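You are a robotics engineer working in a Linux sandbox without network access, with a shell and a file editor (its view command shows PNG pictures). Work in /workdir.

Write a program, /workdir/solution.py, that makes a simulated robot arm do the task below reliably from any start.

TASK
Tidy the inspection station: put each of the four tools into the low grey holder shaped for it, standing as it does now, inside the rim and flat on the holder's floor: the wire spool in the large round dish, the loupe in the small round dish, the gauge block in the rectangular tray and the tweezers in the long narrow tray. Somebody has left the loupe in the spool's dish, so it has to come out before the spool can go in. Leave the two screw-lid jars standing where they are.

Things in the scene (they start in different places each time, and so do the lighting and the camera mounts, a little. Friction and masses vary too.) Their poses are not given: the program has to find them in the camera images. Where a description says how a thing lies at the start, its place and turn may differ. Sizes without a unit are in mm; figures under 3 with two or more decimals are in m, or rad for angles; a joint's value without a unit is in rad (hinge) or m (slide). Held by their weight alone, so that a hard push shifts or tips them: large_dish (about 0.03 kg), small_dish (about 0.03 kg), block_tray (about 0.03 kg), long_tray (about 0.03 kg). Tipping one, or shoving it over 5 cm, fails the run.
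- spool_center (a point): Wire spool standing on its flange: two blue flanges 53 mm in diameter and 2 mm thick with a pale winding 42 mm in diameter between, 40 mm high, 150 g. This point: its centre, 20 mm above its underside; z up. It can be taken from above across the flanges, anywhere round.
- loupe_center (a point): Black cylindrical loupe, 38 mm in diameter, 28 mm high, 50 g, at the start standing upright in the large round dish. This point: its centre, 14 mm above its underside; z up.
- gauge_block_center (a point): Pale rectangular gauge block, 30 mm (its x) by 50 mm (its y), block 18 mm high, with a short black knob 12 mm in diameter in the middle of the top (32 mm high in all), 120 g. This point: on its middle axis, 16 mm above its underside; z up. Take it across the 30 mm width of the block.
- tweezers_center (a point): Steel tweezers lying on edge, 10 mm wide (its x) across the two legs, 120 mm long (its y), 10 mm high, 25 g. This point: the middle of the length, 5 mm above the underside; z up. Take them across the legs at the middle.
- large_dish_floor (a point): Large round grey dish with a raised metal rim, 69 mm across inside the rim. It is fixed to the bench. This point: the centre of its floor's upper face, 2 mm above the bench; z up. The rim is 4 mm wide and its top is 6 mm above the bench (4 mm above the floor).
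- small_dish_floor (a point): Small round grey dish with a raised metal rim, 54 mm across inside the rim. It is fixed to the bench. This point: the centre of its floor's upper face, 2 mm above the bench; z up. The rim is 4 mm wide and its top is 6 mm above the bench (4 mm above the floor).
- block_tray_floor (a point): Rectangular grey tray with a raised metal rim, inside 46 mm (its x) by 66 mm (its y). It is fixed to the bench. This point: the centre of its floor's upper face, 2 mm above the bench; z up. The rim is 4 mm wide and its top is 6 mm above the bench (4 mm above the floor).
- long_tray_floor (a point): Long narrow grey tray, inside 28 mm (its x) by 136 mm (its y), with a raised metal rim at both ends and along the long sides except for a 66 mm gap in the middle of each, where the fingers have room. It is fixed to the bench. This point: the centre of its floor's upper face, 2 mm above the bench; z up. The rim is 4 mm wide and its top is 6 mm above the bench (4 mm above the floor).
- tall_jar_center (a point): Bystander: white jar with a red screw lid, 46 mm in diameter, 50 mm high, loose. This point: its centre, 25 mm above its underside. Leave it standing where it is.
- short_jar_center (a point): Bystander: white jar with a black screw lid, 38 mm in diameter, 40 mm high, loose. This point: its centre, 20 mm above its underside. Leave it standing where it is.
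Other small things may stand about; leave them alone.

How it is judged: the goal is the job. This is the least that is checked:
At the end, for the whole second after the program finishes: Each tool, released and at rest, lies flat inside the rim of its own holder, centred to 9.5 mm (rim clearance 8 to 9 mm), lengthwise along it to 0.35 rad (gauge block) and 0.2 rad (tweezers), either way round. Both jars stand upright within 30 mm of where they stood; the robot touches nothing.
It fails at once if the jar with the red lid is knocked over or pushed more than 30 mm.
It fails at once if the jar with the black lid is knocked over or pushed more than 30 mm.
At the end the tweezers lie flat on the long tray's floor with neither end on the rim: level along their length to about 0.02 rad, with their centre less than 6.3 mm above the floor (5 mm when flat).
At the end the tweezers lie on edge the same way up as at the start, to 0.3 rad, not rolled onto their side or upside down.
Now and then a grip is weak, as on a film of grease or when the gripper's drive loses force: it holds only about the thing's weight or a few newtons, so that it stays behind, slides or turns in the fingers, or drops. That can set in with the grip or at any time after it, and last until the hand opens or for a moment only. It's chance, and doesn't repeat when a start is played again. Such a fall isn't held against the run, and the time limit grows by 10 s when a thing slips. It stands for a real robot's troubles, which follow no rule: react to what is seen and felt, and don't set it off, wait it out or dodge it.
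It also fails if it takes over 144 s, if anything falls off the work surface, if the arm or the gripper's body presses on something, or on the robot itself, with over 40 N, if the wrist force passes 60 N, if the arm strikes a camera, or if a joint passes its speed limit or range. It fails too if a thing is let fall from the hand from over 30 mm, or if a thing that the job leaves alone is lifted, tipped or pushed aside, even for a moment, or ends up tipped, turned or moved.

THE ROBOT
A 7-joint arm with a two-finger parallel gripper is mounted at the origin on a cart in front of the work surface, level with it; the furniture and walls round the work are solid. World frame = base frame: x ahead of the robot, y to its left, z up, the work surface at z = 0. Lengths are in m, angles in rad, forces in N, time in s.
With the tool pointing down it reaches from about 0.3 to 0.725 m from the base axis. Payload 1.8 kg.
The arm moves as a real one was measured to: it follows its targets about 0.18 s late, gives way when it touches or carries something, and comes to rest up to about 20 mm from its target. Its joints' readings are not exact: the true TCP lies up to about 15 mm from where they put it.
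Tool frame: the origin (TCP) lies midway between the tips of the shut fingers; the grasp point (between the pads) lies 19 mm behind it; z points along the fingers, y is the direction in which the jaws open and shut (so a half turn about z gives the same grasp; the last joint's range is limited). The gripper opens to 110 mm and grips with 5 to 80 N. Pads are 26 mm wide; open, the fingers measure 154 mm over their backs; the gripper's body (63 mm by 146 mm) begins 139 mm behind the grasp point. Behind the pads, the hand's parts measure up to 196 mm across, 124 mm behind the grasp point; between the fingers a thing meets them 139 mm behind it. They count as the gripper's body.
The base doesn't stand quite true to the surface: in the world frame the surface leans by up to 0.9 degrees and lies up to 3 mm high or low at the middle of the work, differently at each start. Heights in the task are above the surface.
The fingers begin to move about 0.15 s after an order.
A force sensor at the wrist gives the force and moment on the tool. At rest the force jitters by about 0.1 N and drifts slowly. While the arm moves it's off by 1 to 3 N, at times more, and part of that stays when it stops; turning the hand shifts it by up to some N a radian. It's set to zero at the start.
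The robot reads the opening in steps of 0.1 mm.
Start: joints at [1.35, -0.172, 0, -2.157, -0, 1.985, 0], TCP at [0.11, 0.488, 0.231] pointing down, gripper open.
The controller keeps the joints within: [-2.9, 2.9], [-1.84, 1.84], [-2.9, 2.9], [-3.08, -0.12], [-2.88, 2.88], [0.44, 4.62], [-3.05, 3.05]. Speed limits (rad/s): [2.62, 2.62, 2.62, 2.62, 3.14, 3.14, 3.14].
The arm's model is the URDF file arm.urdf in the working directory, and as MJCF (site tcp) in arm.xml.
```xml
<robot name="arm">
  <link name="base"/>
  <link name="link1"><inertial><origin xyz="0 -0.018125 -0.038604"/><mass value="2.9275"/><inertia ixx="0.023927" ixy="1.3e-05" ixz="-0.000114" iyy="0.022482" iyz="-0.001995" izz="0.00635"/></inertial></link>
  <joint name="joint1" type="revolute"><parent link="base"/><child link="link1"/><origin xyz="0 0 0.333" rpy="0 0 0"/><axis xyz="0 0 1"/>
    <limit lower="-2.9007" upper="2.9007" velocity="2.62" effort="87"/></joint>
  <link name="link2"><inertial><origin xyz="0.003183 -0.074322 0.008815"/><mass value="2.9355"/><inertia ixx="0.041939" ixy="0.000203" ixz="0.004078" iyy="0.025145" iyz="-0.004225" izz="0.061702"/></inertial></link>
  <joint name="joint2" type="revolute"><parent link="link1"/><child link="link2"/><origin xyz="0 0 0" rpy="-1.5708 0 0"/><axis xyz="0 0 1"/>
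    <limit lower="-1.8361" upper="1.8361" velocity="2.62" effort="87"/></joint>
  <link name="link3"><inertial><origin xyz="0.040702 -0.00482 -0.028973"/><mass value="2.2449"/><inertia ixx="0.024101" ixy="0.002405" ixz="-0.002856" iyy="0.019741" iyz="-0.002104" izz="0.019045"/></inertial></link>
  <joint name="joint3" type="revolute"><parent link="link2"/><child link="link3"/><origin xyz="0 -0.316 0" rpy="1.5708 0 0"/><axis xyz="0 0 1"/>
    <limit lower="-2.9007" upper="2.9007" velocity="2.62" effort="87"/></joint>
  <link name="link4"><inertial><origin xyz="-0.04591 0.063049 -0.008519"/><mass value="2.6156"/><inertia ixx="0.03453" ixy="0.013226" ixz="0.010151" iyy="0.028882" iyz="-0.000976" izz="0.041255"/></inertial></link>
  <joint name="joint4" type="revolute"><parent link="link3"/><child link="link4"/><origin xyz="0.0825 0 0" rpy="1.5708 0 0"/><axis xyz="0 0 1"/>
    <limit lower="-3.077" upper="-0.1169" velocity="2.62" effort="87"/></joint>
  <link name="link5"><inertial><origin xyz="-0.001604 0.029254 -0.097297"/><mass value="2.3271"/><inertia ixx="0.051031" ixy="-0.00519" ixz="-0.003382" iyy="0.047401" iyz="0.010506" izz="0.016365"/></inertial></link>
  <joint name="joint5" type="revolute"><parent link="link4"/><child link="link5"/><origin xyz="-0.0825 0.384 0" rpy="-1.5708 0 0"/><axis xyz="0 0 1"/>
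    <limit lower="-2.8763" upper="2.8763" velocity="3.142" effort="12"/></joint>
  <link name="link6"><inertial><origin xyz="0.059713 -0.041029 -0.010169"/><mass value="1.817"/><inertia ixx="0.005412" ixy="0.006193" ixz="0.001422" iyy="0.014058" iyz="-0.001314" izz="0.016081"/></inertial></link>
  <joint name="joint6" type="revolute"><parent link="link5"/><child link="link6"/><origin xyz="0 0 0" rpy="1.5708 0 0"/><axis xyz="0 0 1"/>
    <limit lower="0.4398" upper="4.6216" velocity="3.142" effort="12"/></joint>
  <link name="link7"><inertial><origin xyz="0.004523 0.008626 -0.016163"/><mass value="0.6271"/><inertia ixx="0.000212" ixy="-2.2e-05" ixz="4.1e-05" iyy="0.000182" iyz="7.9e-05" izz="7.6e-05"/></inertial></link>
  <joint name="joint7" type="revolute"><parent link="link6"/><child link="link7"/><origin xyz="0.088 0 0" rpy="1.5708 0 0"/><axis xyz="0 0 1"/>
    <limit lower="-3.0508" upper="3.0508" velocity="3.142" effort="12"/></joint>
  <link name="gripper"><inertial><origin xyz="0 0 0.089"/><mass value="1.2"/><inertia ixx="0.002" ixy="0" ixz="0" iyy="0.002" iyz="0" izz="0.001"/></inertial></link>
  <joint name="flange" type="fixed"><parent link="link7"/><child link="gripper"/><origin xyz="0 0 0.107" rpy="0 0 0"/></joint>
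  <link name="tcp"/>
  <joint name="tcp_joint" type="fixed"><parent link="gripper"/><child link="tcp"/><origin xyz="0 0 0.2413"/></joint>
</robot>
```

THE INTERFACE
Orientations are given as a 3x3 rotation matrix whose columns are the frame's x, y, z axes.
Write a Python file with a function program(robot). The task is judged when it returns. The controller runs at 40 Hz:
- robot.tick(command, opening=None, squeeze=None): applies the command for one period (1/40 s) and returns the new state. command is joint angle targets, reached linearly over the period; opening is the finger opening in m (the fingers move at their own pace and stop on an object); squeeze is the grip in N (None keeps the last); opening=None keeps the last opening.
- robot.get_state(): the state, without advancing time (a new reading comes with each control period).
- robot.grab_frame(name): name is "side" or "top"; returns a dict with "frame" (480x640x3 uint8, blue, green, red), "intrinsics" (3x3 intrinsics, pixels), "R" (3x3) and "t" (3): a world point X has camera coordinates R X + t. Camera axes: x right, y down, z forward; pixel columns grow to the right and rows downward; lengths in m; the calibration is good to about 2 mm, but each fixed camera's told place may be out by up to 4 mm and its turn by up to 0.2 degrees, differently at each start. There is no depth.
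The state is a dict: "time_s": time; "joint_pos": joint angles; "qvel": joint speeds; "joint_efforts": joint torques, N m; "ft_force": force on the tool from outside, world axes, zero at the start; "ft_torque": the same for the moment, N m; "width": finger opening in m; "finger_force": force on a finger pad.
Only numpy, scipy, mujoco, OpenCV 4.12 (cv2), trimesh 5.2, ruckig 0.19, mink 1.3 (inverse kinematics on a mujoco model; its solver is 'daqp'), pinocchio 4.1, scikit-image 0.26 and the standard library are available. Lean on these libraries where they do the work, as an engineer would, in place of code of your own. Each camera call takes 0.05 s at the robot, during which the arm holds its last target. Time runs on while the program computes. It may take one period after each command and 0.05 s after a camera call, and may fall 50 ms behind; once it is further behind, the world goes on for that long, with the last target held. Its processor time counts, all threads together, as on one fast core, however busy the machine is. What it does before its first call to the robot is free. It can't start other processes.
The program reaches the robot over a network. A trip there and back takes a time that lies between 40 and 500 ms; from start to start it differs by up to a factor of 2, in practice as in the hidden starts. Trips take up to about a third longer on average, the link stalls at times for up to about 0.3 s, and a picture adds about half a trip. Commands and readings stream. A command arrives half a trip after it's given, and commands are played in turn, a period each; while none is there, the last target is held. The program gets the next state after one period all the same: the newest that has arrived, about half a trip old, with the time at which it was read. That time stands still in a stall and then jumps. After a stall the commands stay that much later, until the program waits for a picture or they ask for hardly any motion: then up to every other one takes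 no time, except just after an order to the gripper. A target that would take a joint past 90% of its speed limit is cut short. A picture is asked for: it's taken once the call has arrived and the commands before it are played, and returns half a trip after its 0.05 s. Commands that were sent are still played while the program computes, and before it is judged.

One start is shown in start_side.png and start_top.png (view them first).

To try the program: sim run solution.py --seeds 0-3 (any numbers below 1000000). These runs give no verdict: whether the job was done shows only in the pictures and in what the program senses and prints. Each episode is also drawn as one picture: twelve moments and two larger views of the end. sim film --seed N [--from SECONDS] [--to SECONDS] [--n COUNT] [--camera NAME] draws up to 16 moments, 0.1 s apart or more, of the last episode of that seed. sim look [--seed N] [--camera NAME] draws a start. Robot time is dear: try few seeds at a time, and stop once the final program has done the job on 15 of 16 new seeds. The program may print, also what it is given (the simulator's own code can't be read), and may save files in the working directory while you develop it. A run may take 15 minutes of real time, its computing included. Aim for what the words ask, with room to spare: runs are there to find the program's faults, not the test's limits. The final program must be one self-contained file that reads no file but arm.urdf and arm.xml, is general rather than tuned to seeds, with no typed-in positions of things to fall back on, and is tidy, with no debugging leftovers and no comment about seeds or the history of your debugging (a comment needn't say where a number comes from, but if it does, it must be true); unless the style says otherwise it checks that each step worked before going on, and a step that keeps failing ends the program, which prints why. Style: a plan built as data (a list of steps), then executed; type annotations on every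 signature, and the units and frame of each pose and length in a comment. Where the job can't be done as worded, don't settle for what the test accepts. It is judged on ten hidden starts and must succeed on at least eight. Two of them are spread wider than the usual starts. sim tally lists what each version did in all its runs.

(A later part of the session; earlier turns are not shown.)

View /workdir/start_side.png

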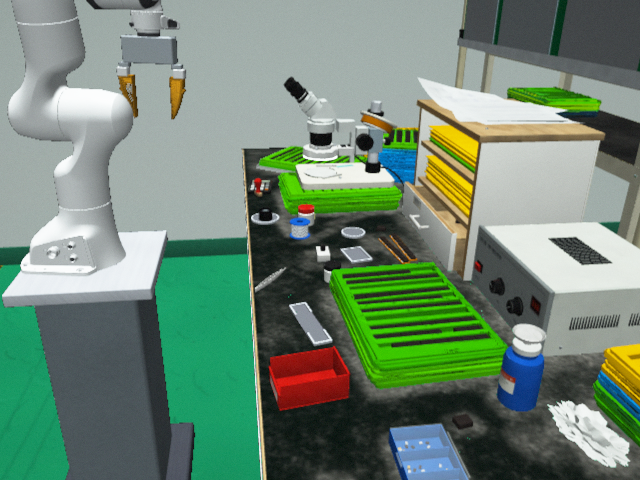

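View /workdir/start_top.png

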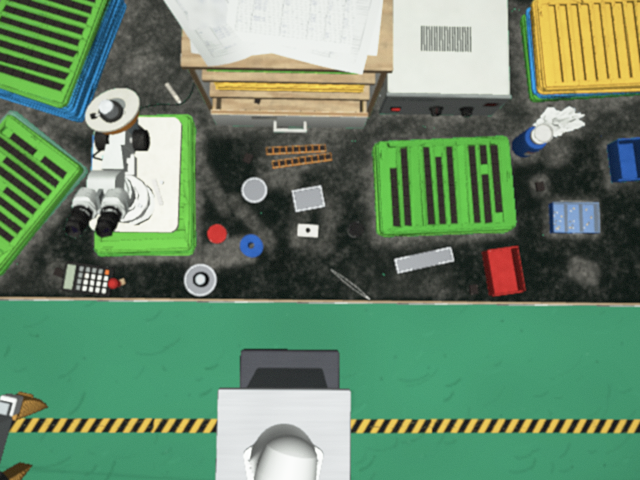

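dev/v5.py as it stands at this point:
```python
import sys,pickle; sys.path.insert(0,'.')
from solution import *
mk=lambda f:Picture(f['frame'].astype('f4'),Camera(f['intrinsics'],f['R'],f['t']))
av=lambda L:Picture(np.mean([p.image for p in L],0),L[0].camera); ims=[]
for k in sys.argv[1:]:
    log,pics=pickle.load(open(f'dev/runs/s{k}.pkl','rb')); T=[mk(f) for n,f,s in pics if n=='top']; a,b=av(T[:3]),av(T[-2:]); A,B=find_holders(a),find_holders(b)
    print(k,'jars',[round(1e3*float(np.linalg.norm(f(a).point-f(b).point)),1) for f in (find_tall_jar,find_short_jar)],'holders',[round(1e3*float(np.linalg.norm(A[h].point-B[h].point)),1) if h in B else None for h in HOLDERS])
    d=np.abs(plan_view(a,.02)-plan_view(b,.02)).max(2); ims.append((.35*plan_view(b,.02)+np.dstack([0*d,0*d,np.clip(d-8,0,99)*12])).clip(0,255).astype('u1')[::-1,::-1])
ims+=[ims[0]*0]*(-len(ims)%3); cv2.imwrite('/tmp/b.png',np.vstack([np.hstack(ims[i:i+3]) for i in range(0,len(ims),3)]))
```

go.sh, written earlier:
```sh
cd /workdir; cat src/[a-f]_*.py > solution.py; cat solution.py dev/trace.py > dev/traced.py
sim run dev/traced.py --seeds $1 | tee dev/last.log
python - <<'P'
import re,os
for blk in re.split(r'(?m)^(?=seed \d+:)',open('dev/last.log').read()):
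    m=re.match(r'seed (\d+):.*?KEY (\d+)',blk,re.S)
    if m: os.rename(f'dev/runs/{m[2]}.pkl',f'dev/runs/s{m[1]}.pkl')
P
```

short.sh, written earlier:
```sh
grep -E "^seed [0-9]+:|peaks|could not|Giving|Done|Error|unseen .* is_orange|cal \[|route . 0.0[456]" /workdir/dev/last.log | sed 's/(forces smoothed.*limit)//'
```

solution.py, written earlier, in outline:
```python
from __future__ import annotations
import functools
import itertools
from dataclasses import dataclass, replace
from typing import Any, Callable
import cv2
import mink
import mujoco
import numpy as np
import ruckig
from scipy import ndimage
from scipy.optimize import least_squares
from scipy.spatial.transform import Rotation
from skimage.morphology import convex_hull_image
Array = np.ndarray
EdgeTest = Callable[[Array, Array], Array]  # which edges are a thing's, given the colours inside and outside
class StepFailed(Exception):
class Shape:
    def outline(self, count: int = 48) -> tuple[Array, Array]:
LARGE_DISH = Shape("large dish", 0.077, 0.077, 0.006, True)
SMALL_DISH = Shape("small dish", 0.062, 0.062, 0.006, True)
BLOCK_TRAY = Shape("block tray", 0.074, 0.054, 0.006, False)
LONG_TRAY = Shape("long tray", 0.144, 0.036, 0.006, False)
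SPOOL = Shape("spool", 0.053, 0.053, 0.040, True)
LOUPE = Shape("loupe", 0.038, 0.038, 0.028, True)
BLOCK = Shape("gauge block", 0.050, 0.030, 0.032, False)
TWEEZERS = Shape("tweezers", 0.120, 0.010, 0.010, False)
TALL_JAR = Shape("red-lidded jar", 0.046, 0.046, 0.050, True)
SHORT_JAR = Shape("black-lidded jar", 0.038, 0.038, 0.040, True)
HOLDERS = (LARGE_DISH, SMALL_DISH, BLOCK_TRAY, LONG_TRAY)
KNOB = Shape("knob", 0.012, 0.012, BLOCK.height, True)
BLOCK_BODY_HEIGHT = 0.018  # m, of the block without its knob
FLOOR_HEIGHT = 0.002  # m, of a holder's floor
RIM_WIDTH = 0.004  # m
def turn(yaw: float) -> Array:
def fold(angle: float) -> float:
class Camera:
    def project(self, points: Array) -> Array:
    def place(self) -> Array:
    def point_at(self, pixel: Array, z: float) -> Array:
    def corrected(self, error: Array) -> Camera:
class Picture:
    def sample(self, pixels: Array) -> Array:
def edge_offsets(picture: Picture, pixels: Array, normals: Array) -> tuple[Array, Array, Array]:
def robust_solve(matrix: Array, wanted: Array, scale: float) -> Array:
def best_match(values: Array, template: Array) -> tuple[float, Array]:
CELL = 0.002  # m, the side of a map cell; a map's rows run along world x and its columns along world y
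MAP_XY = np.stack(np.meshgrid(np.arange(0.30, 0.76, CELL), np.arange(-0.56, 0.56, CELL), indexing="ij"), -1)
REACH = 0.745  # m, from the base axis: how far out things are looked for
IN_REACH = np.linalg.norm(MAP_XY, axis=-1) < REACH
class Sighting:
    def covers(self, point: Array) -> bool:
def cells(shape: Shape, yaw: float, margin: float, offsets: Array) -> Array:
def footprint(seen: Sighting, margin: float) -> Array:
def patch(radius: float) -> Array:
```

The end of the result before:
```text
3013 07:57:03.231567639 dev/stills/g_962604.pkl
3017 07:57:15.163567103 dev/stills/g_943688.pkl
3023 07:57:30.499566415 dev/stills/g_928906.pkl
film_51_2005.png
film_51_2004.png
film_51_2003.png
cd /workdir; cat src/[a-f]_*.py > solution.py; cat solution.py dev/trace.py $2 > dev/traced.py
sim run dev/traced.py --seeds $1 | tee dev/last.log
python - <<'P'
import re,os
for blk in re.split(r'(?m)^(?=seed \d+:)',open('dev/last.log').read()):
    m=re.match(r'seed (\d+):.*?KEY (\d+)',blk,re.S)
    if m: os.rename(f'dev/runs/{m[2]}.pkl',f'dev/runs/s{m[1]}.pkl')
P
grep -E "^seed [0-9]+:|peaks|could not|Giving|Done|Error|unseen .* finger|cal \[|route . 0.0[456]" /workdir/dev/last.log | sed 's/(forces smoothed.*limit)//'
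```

```bash
cd /workdir && bash dev/go.sh 2002,3013,3023 >/dev/null 2>&1; bash dev/short.sh; python dev/v2.py 2002 3013 3023; python dev/v5.py 2002 3013 3023
```

```text
seed 2002: ran (84.94 s, 2.9 s of it while the program computed)
  peaks : {'wrist_N': 5.76, 'joint_speed': 0.51}
       route 2 0.042
    34.3 s: could not put the loupe into the small dish: the grip failed on the way
       route 2 0.042
       route 1 0.042
    Done. Clear of the rims: tweezers 6.8 mm, gauge block 6.3 mm, loupe 7.2 mm, spool 6.8 mm
    cal [ 2.3  2.   3.6 -1.6 20.  -9.6  0. ] [ 1.1 -2.   0.8] res rms 1.03 6.2
seed 3013: ran (80.85 s, 3.14 s of it while the program computed)
  peaks : {'wrist_N': 8.1, 'joint_speed': 0.54}
       route 2 0.052
    48.7 s: could not put the loupe into the small dish: the grip is weak, 3.6 N
       route 1 0.052
    Done. Clear of the rims: tweezers 6.1 mm, gauge block 7.3 mm, loupe 6.5 mm, spool 7.5 mm
    cal [ 1.8  1.4  2.6 -1.8 21.  -8.5 -0.1] [ 2.3 -5.  -4.8] res rms 0.56 1.4
seed 3023: ran (74.97 s, 2.79 s of it while the program computed)
  peaks : {'wrist_N': 8.19, 'joint_speed': 0.51}
       route 2 0.052
       route 1 0.052
    Done. Clear of the rims: tweezers 4.5 mm, gauge block 7.6 mm, loupe 7.6 mm, spool 7.0 mm
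    cal [ 1.5  0.3  2.6 -2.1 20.1 -9.2 -0.1] [ -1.2   2.3 -10.8] res rms 1.02 4.5

seed 2002: 
Traceback (most recent call last):
  File "/workdir/dev/v2.py", line 16, in <module>
    log,pics=pickle.load(open(f'dev/runs/s{k}.pkl','rb')); T=[mk(f) for n,f,s in pics if n=='top']; av=lambda L:Picture(np.mean([p.image for p in L],0),L[0].camera); T=T if OLD else [av(T[:3])]*5+[av(T[i:i+2]) for i in range(6,len(T),2)]; print('\nseed',k,end=': '); F=survey(T[0])
                                                                                                                                                                                                                                                                             ~~~~~~^^^^^^
  File "/workdir/dev/v2.py", line 5, in survey
    s=find_holders(P)
      ^^^^^^^^^^^^
NameError: name 'find_holders' is not defined. Did you mean: 'find_holder'?
Traceback (most recent call last):
  File "/workdir/dev/v5.py", line 6, in <module>
    log,pics=pickle.load(open(f'dev/runs/s{k}.pkl','rb')); T=[mk(f) for n,f,s in pics if n=='top']; a,b=av(T[:3]),av(T[-2:]); A,B=find_holders(a),find_holders(b)
                                                                                                                                  ^^^^^^^^^^^^
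NameError: name 'find_holders' is not defined. Did you mean: 'find_holder'?
```

```bash
cd /workdir && sed -i '0,/^from solution import \*/s//from solution import *\nfind_holders=lambda P:{s:find_holder(P,s) for s in HOLDERS}/' dev/v2.py dev/v5.py; head -4 dev/v2.py dev/v5.py; python dev/v2.py 2002 3013 3023; python dev/v5.py 2002 3013 3023; ls -t pics | head -3
```

```text
==> dev/v2.py <==
import sys,pickle; sys.path.insert(0,'.')
src=open('solution.py').read().replace("    if score < least:","    print(round(score,1),end=' ')\n    if score < least:").replace('    if tray is not None and','    print(f"B{max(scores):.2f}",end=" ")\n    if tray is not None and').replace('    return Sighting(TWEEZERS,','    global PROF; PROF=PROF if least==99 else profile\n    return Sighting(TWEEZERS,'); PROF=0; exec(src)
mk=lambda f:Picture(f['frame'].astype('f4'),Camera(f['intrinsics'],f['R'],f['t']))
def survey(P):

==> dev/v5.py <==
import sys,pickle; sys.path.insert(0,'.')
from solution import *
find_holders=lambda P:{s:find_holder(P,s) for s in HOLDERS}
mk=lambda f:Picture(f['frame'].astype('f4'),Camera(f['intrinsics'],f['R'],f['t']))

seed 2002: 2002 jars [0.1, 0.0] holders [0.0, 1.1, 0.4, 0.0]
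3013 jars [0.0, 0.0] holders [0.1, 2.3, 0.3, 0.0]
3023 jars [0.0, 0.0] holders [0.6, 0.3, 0.1, 0.0]
film_79_3023.png
film_79_3013.png
film_79_2002.png
Traceback (most recent call last):
  File "/workdir/dev/v2.py", line 16, in <module>
    log,pics=pickle.load(open(f'dev/runs/s{k}.pkl','rb')); T=[mk(f) for n,f,s in pics if n=='top']; av=lambda L:Picture(np.mean([p.image for p in L],0),L[0].camera); T=T if OLD else [av(T[:3])]*5+[av(T[i:i+2]) for i in range(6,len(T),2)]; print('\nseed',k,end=': '); F=survey(T[0])
                                                                                                                                                                                                                                                                             ~~~~~~^^^^^^
  File "/workdir/dev/v2.py", line 5, in survey
    s=find_holders(P)
      ^^^^^^^^^^^^
NameError: name 'find_holders' is not defined. Did you mean: 'find_holder'?
```

```bash
cd /workdir && sed -i '2a find_holders=lambda P:{s:find_holder(P,s) for s in HOLDERS}' dev/v2.py; python dev/v2.py 2002 3013 3023
```

View /tmp/a.png

View /workdir/pics/film_79_2002.png

```text

seed 2002: B0.68 22.0 [4]B0.54 25.8 [4]B0.54 26.0 [4]B0.54 26.1 [4]B0.55 35.3 [4]B0.54 35.8 [4]B0.54 35.4 
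 00000000000000000599999999999999999999999999999999999999999999999999999999999999999999999999999999999999999999999999999999999999999999999999999400000000000000000 0.003
false:3.3 [[1.6, -0.0], [-1.0, -1.3], [-0.7, 0.2], [1.2, 0.1]]
seed 3013: B0.66 26.1 [4]B0.65 28.0 [4]B0.49 27.9 [4]B0.49 27.9 [4]B0.49 27.8 [4]B0.49 28.0 [4]B0.49 27.9 
 00000000000000002654999999999999999999999987899999999999999999999999999999999999998534565544457999999999999999999999999999999999999999998999950000000000000000000 -0.007
false:2.9 [[-0.7, 1.8], [-0.2, -0.6], [-0.2, -1.5], [0.3, -0.4]]
seed 3023: B0.69 21.9 [4]B0.56 24.5 [4]B0.56 24.8 [4]B0.56 24.6 [4]B0.56 32.1 [4]B0.56 32.2 
 00000000000000001026999988999999999999999999999999999999999999999999999999999999999999999999999999999999999999999999999999999999999999999999971000000000000000000 0.006
false:3.2 [[-0.8, 3.5], [0.4, -0.1], [0.4, 0.1], [0.7, -0.8]]
```

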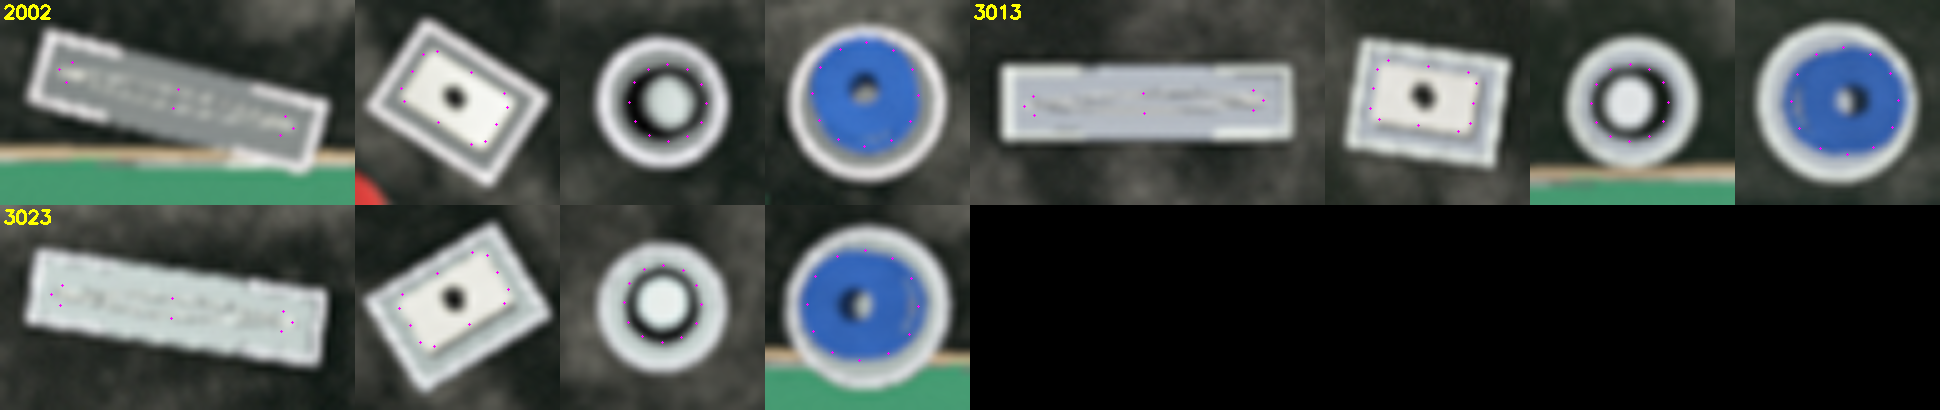

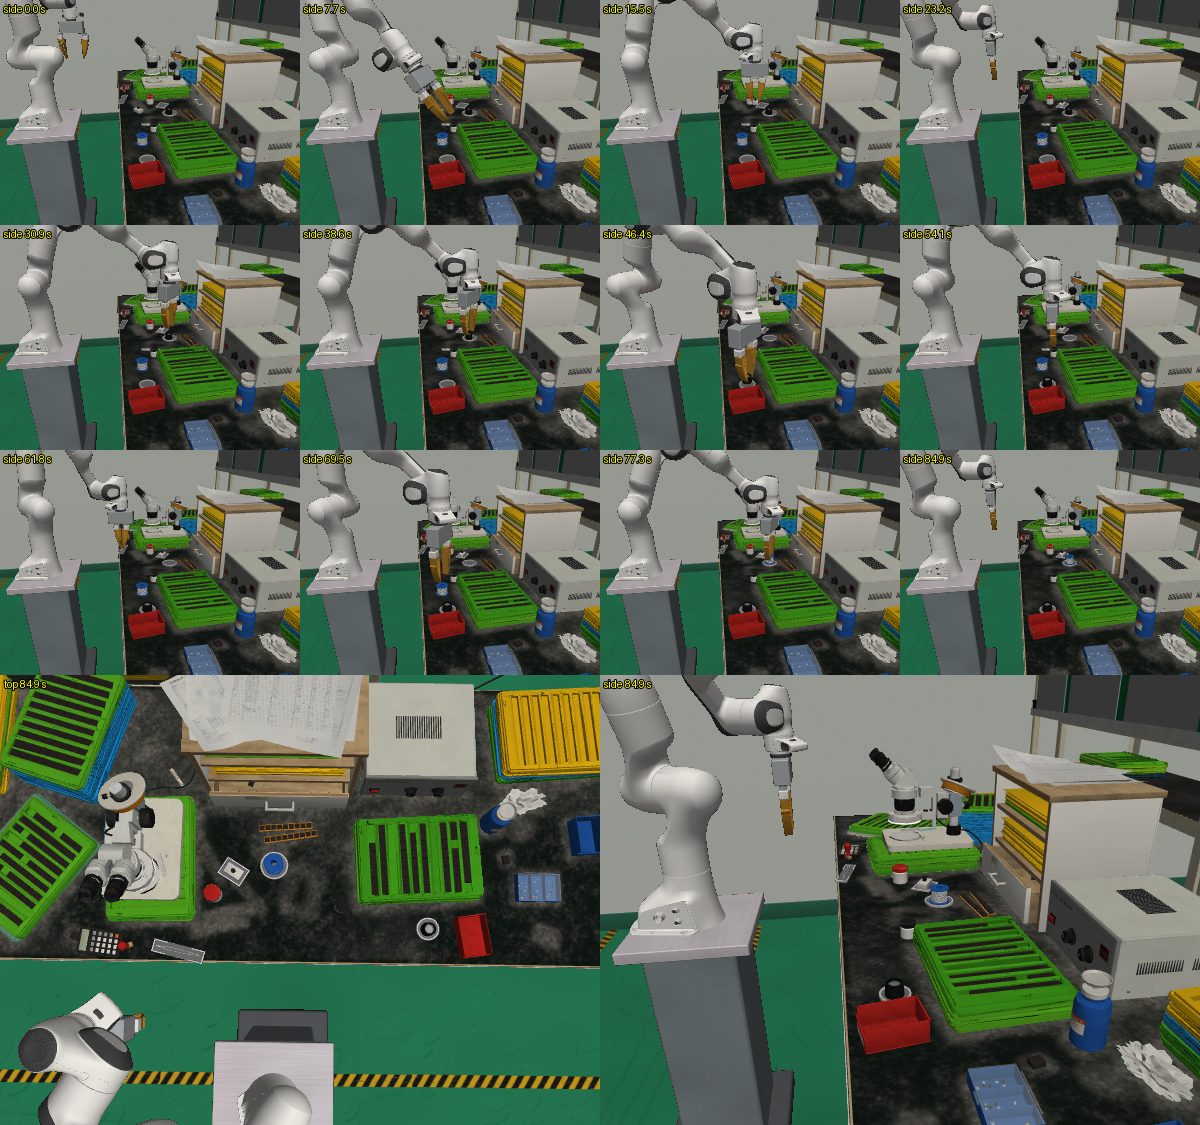

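```bash
cd /workdir && cat src/[a-f]_*.py > solution.py && awk 'length>120' solution.py | wc -l; python - <<'E'
import ast,re
s=open('solution.py').read(); t=ast.parse(s)
for n in ast.walk(t):
    if isinstance(n,ast.FunctionDef):
        if n.returns is None or any(a.annotation is None and a.arg!='self' for a in n.args.args): print('untyped',n.name)
        if len(re.findall(r'\b'+n.name+r'\b',s))<2: print('unused',n.name)
for n in set(re.findall(r'(?m)^([A-Z_]+) =',s)):
    if len(re.findall(r'\b'+n+r'\b',s))<2: print('unused',n)
E
grep -niE "seed|debug|todo" solution.py; md5sum solution.py; sim run solution.py --seeds 4000-4005 | tee dev/final2.log | sed 's/(forces smoothed.*limit)//'
```

```text
0
unused program
8ed3d8f5a42e64b293fe0134424e5f48  solution.py
seed 4000: ran (72.06 s, 3.48 s of it while the program computed)
  peaks : {'wrist_N': 8.35, 'joint_speed': 0.69}
  printed:
    Done. Clear of the rims: tweezers 7.7 mm, gauge block 6.8 mm, loupe 6.9 mm, spool 7.3 mm
seed 4001: ran (93.77 s, 3.92 s of it while the program computed)
  peaks : {'wrist_N': 7.91, 'joint_speed': 0.73}
  printed:
    65.0 s: could not put the gauge block into the block tray: the grip is weak, 4.6 N
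    80.3 s: could not put the gauge block into the block tray: it ended 1.3 mm from the rim
    Done. Clear of the rims: tweezers 6.5 mm, gauge block 6.6 mm, loupe 7.1 mm, spool 7.3 mm
seed 4002: ran (70.18 s, 2.79 s of it while the program computed)
  peaks : {'wrist_N': 7.84, 'joint_speed': 0.75}
  printed:
    Done. Clear of the rims: tweezers 6.5 mm, gauge block 7.4 mm, loupe 7.6 mm, spool 5.7 mm
seed 4003: ran (71.33 s, 2.66 s of it while the program computed)
  peaks : {'wrist_N': 8.83, 'joint_speed': 0.54}
  printed:
    Done. Clear of the rims: tweezers 5.0 mm, gauge block 6.5 mm, loupe 7.8 mm, spool 7.2 mm
seed 4004: ran (79.98 s, 3.27 s of it while the program computed)
  peaks : {'wrist_N': 8.27, 'joint_speed': 0.54}
  printed:
    17.8 s: could not put the gauge block into the block tray: the grip is weak, 6.6 N
    Done. Clear of the rims: tweezers 6.3 mm, gauge block 7.1 mm, loupe 7.2 mm, spool 5.9 mm
seed 4005: ran (76.88 s, 2.83 s of it while the program computed)
  peaks : {'wrist_N': 8.86, 'joint_speed': 0.72}
  printed:
    48.5 s: could not put the loupe into the small dish: the grip failed on the way
    Done. Clear of the rims: tweezers 5.8 mm, gauge block 6.5 mm, loupe 7.3 mm, spool 6.8 mm
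seed 4000 drawn, picture: /workdir/pics/film_85_4000.png
seed 4001 drawn, picture: /workdir/pics/film_85_4001.png
seed 4002 drawn, picture: /workdir/pics/film_85_4002.png
seed 4003 drawn, picture: /workdir/pics/film_85_4003.png
seed 4004 drawn, picture: /workdir/pics/film_85_4004.png
seed 4005 drawn, picture: /workdir/pics/film_85_4005.png
6 run
```

```bash
cd /workdir && sim film --seed 4001 --from 60 --to 93 --n 16 --camera top; cat > dev/ends.py <<'E'
import sys,glob,cv2,numpy as np
ims=[]
for s in sys.argv[1:]:
    import os
    f=max(glob.glob(f'pics/film_*_{s}.png'),key=os.path.getmtime); im=cv2.imread(f)[675:]
    a=cv2.resize(im[130:310,110:490],None,fx=2.4,fy=2.4,interpolation=cv2.INTER_CUBIC); b=cv2.resize(im[150:380,810:1010],(376,432),interpolation=cv2.INTER_CUBIC)
    c=np.hstack([a,b]); cv2.putText(c,s,(5,25),0,.8,(0,255,255),2); ims.append(c)
cv2.imwrite('/tmp/a.png',np.vstack(ims))
E
python dev/ends.py 4000 4001 4002 4003 4004 4005
```

View /tmp/a.png

```text
picture: /workdir/pics/part_1_4001.png
```

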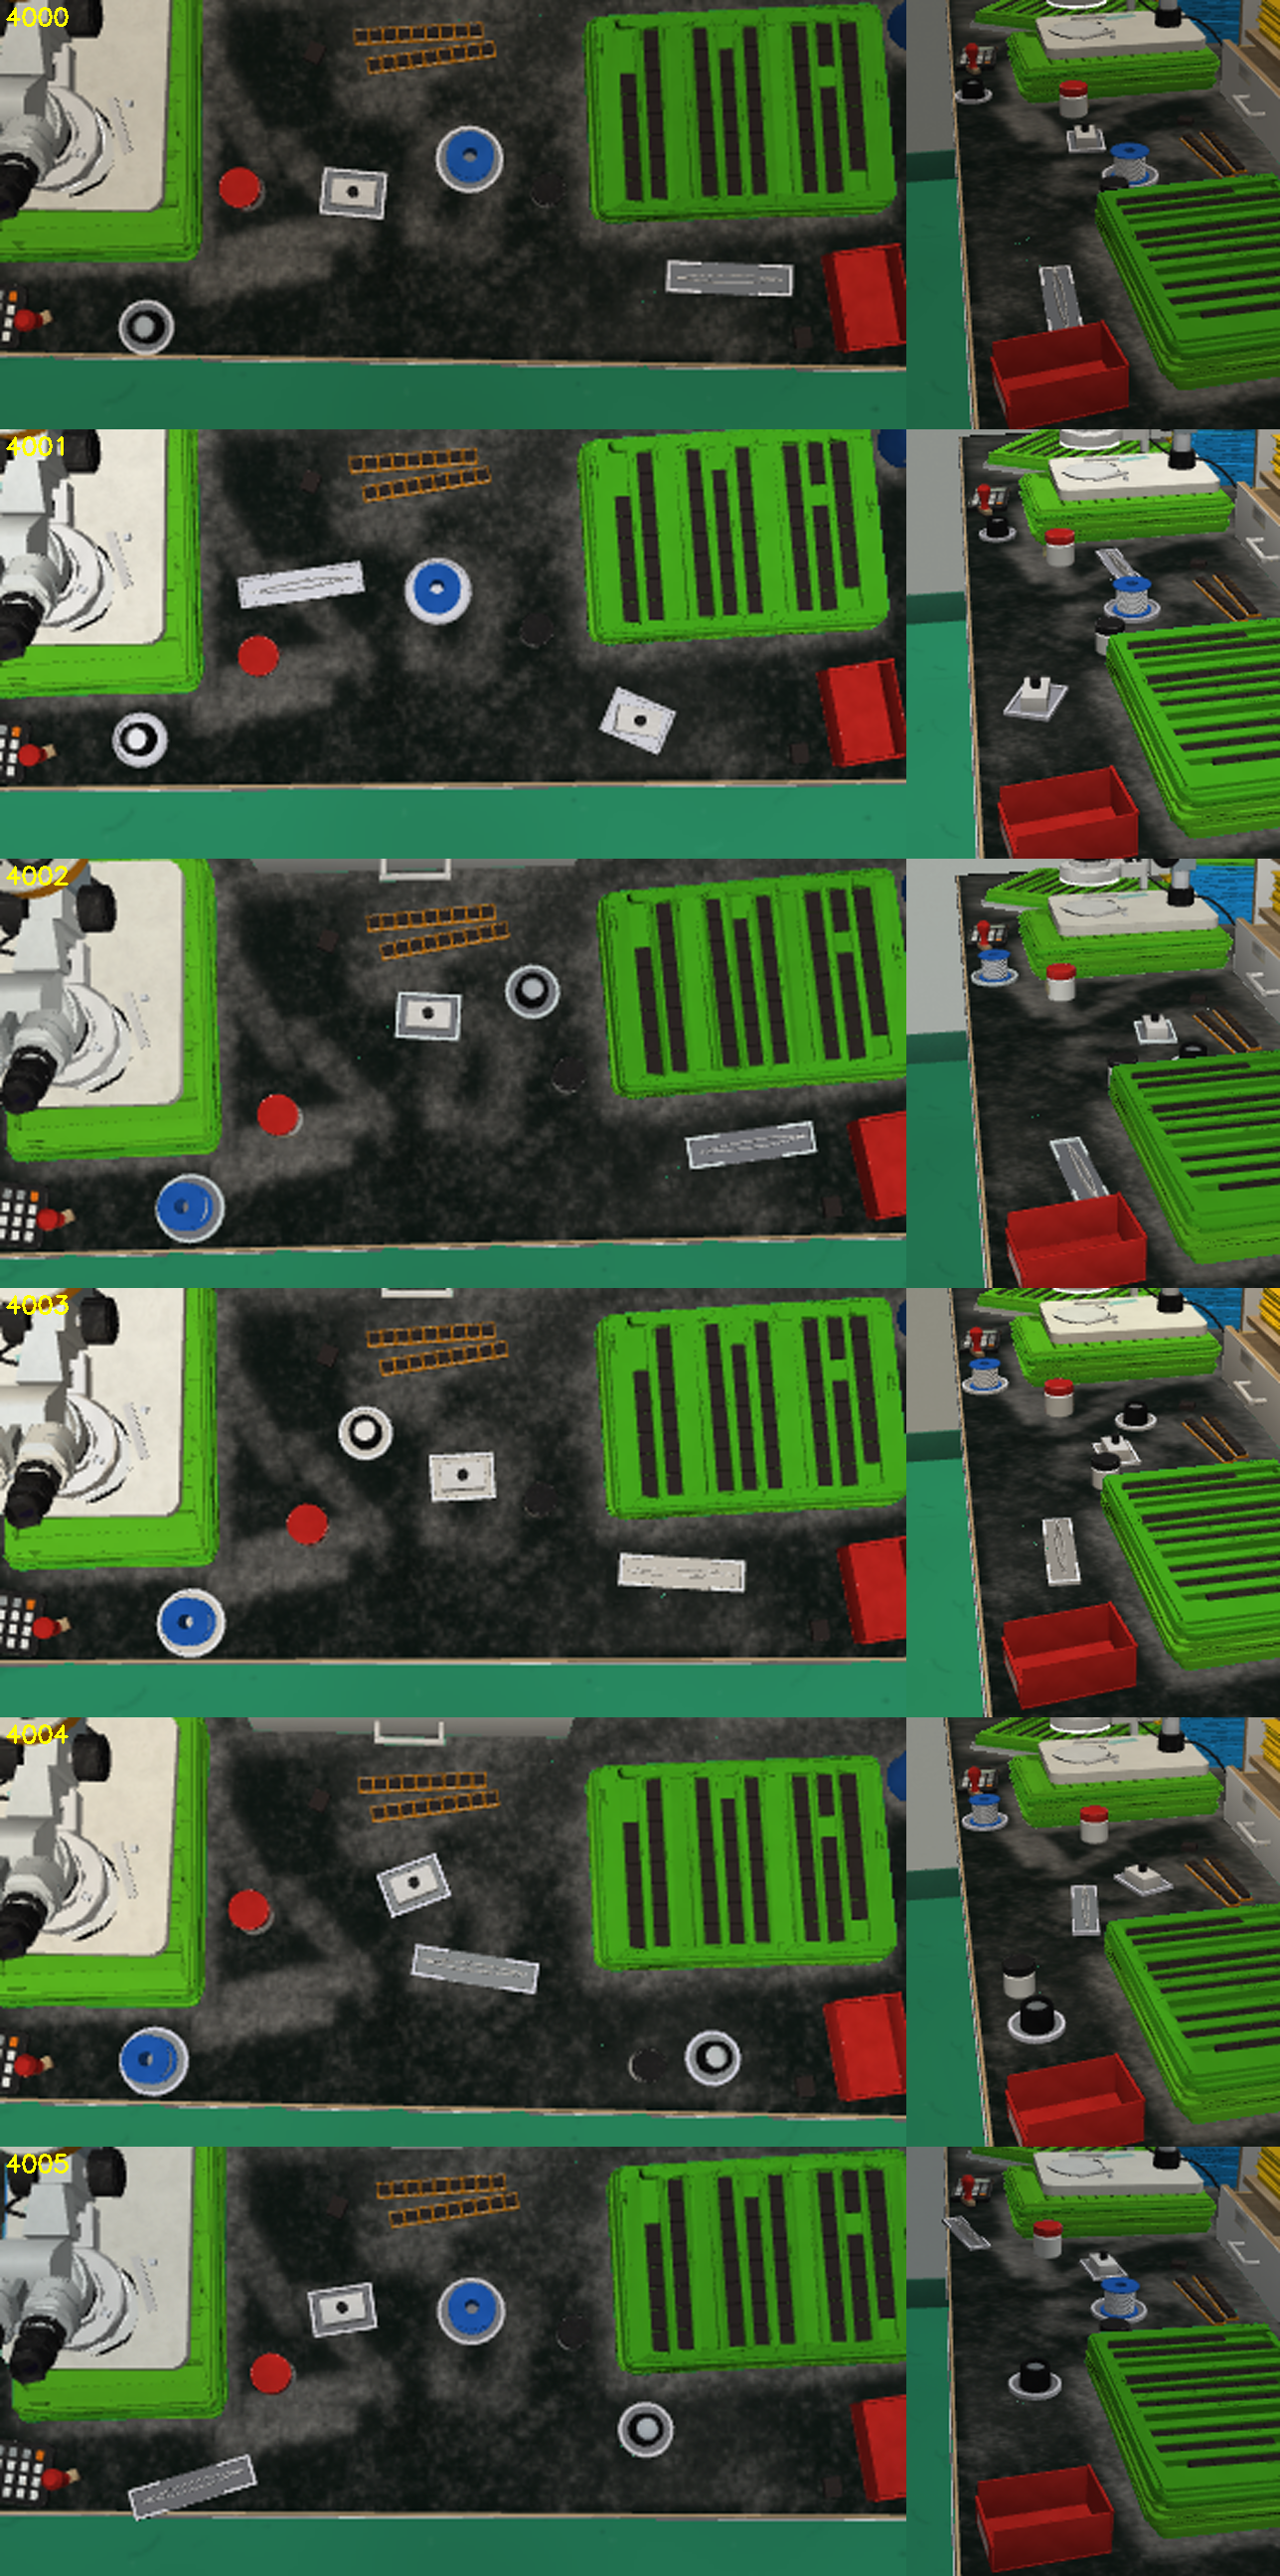

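```bash
cd /workdir && python - <<'E'
import cv2,numpy as np
im=cv2.imread('pics/film_85_4001.png')[675:]
a=cv2.resize(im[225:280,350:405],None,fx=12,fy=12,interpolation=cv2.INTER_CUBIC); b=cv2.resize(im[265:320,850:905],None,fx=12,fy=12,interpolation=cv2.INTER_CUBIC)
cv2.imwrite('/tmp/b.png',np.hstack([a,b]))
E
```

View /tmp/b.png

View /workdir/pics/part_1_4001.png

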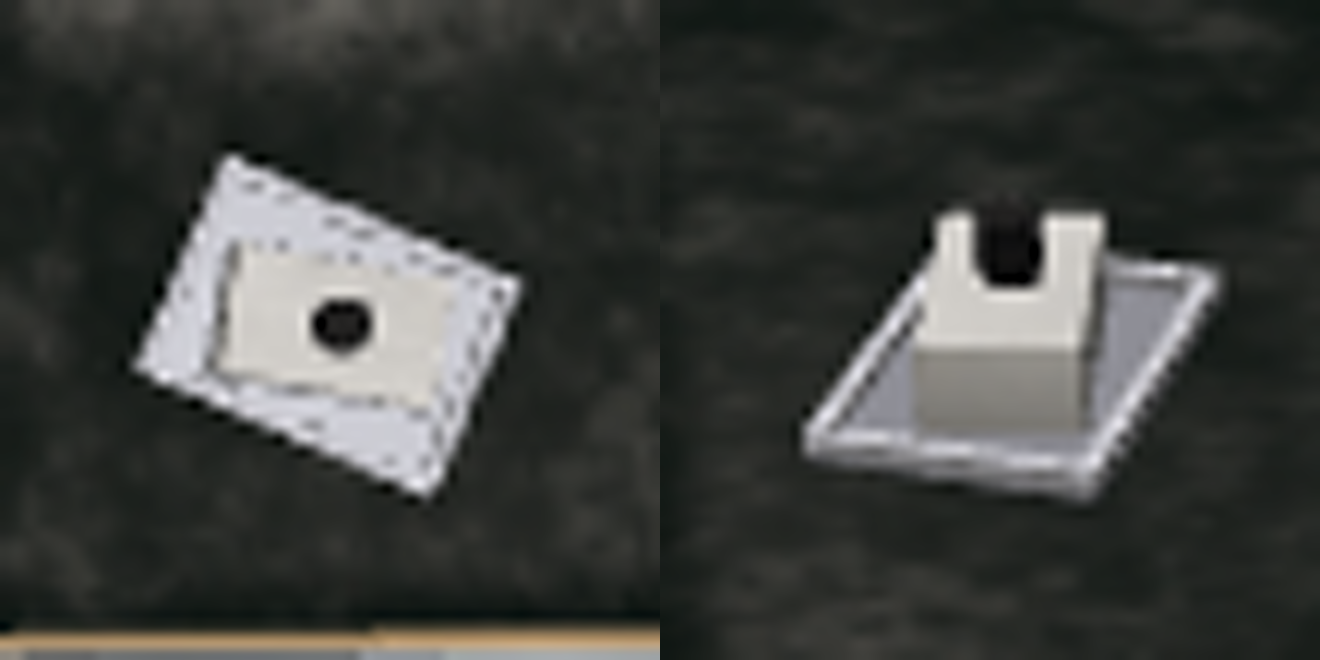

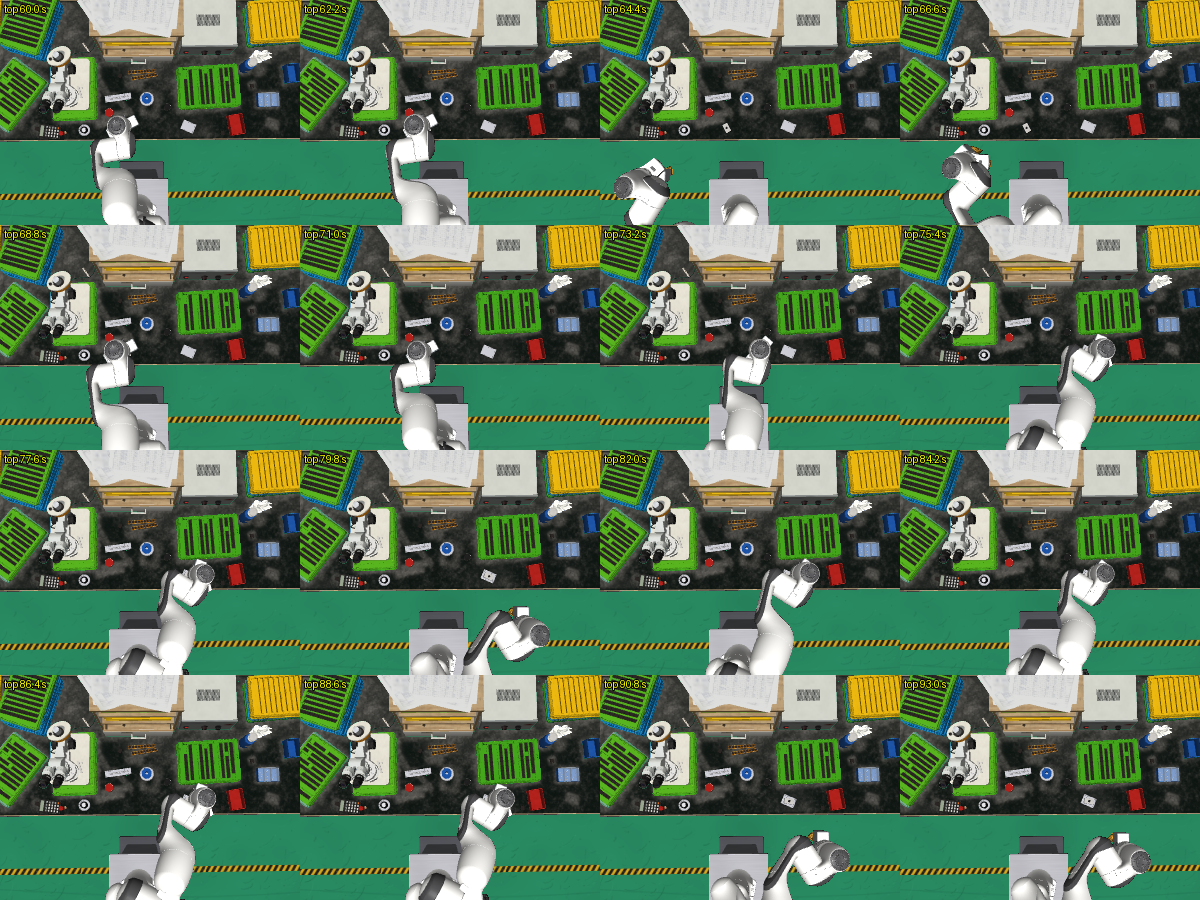

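```bash
cd /workdir && sim film --seed 4001 --from 66 --to 93 --n 3 --camera top; sim film --seed 4001 --from 79 --to 91 --n 4 --camera side;  python -c "
import cv2,glob
for f in glob.glob('pics/part_*_4001.png'): print(f,cv2.imread(f).shape)"
```

```text
picture: /workdir/pics/part_2_4001.png
picture: /workdir/pics/part_3_4001.png
pics/part_2_4001.png (900, 1200, 3)
pics/part_1_4001.png (900, 1200, 3)
pics/part_3_4001.png (900, 1200, 3)
```

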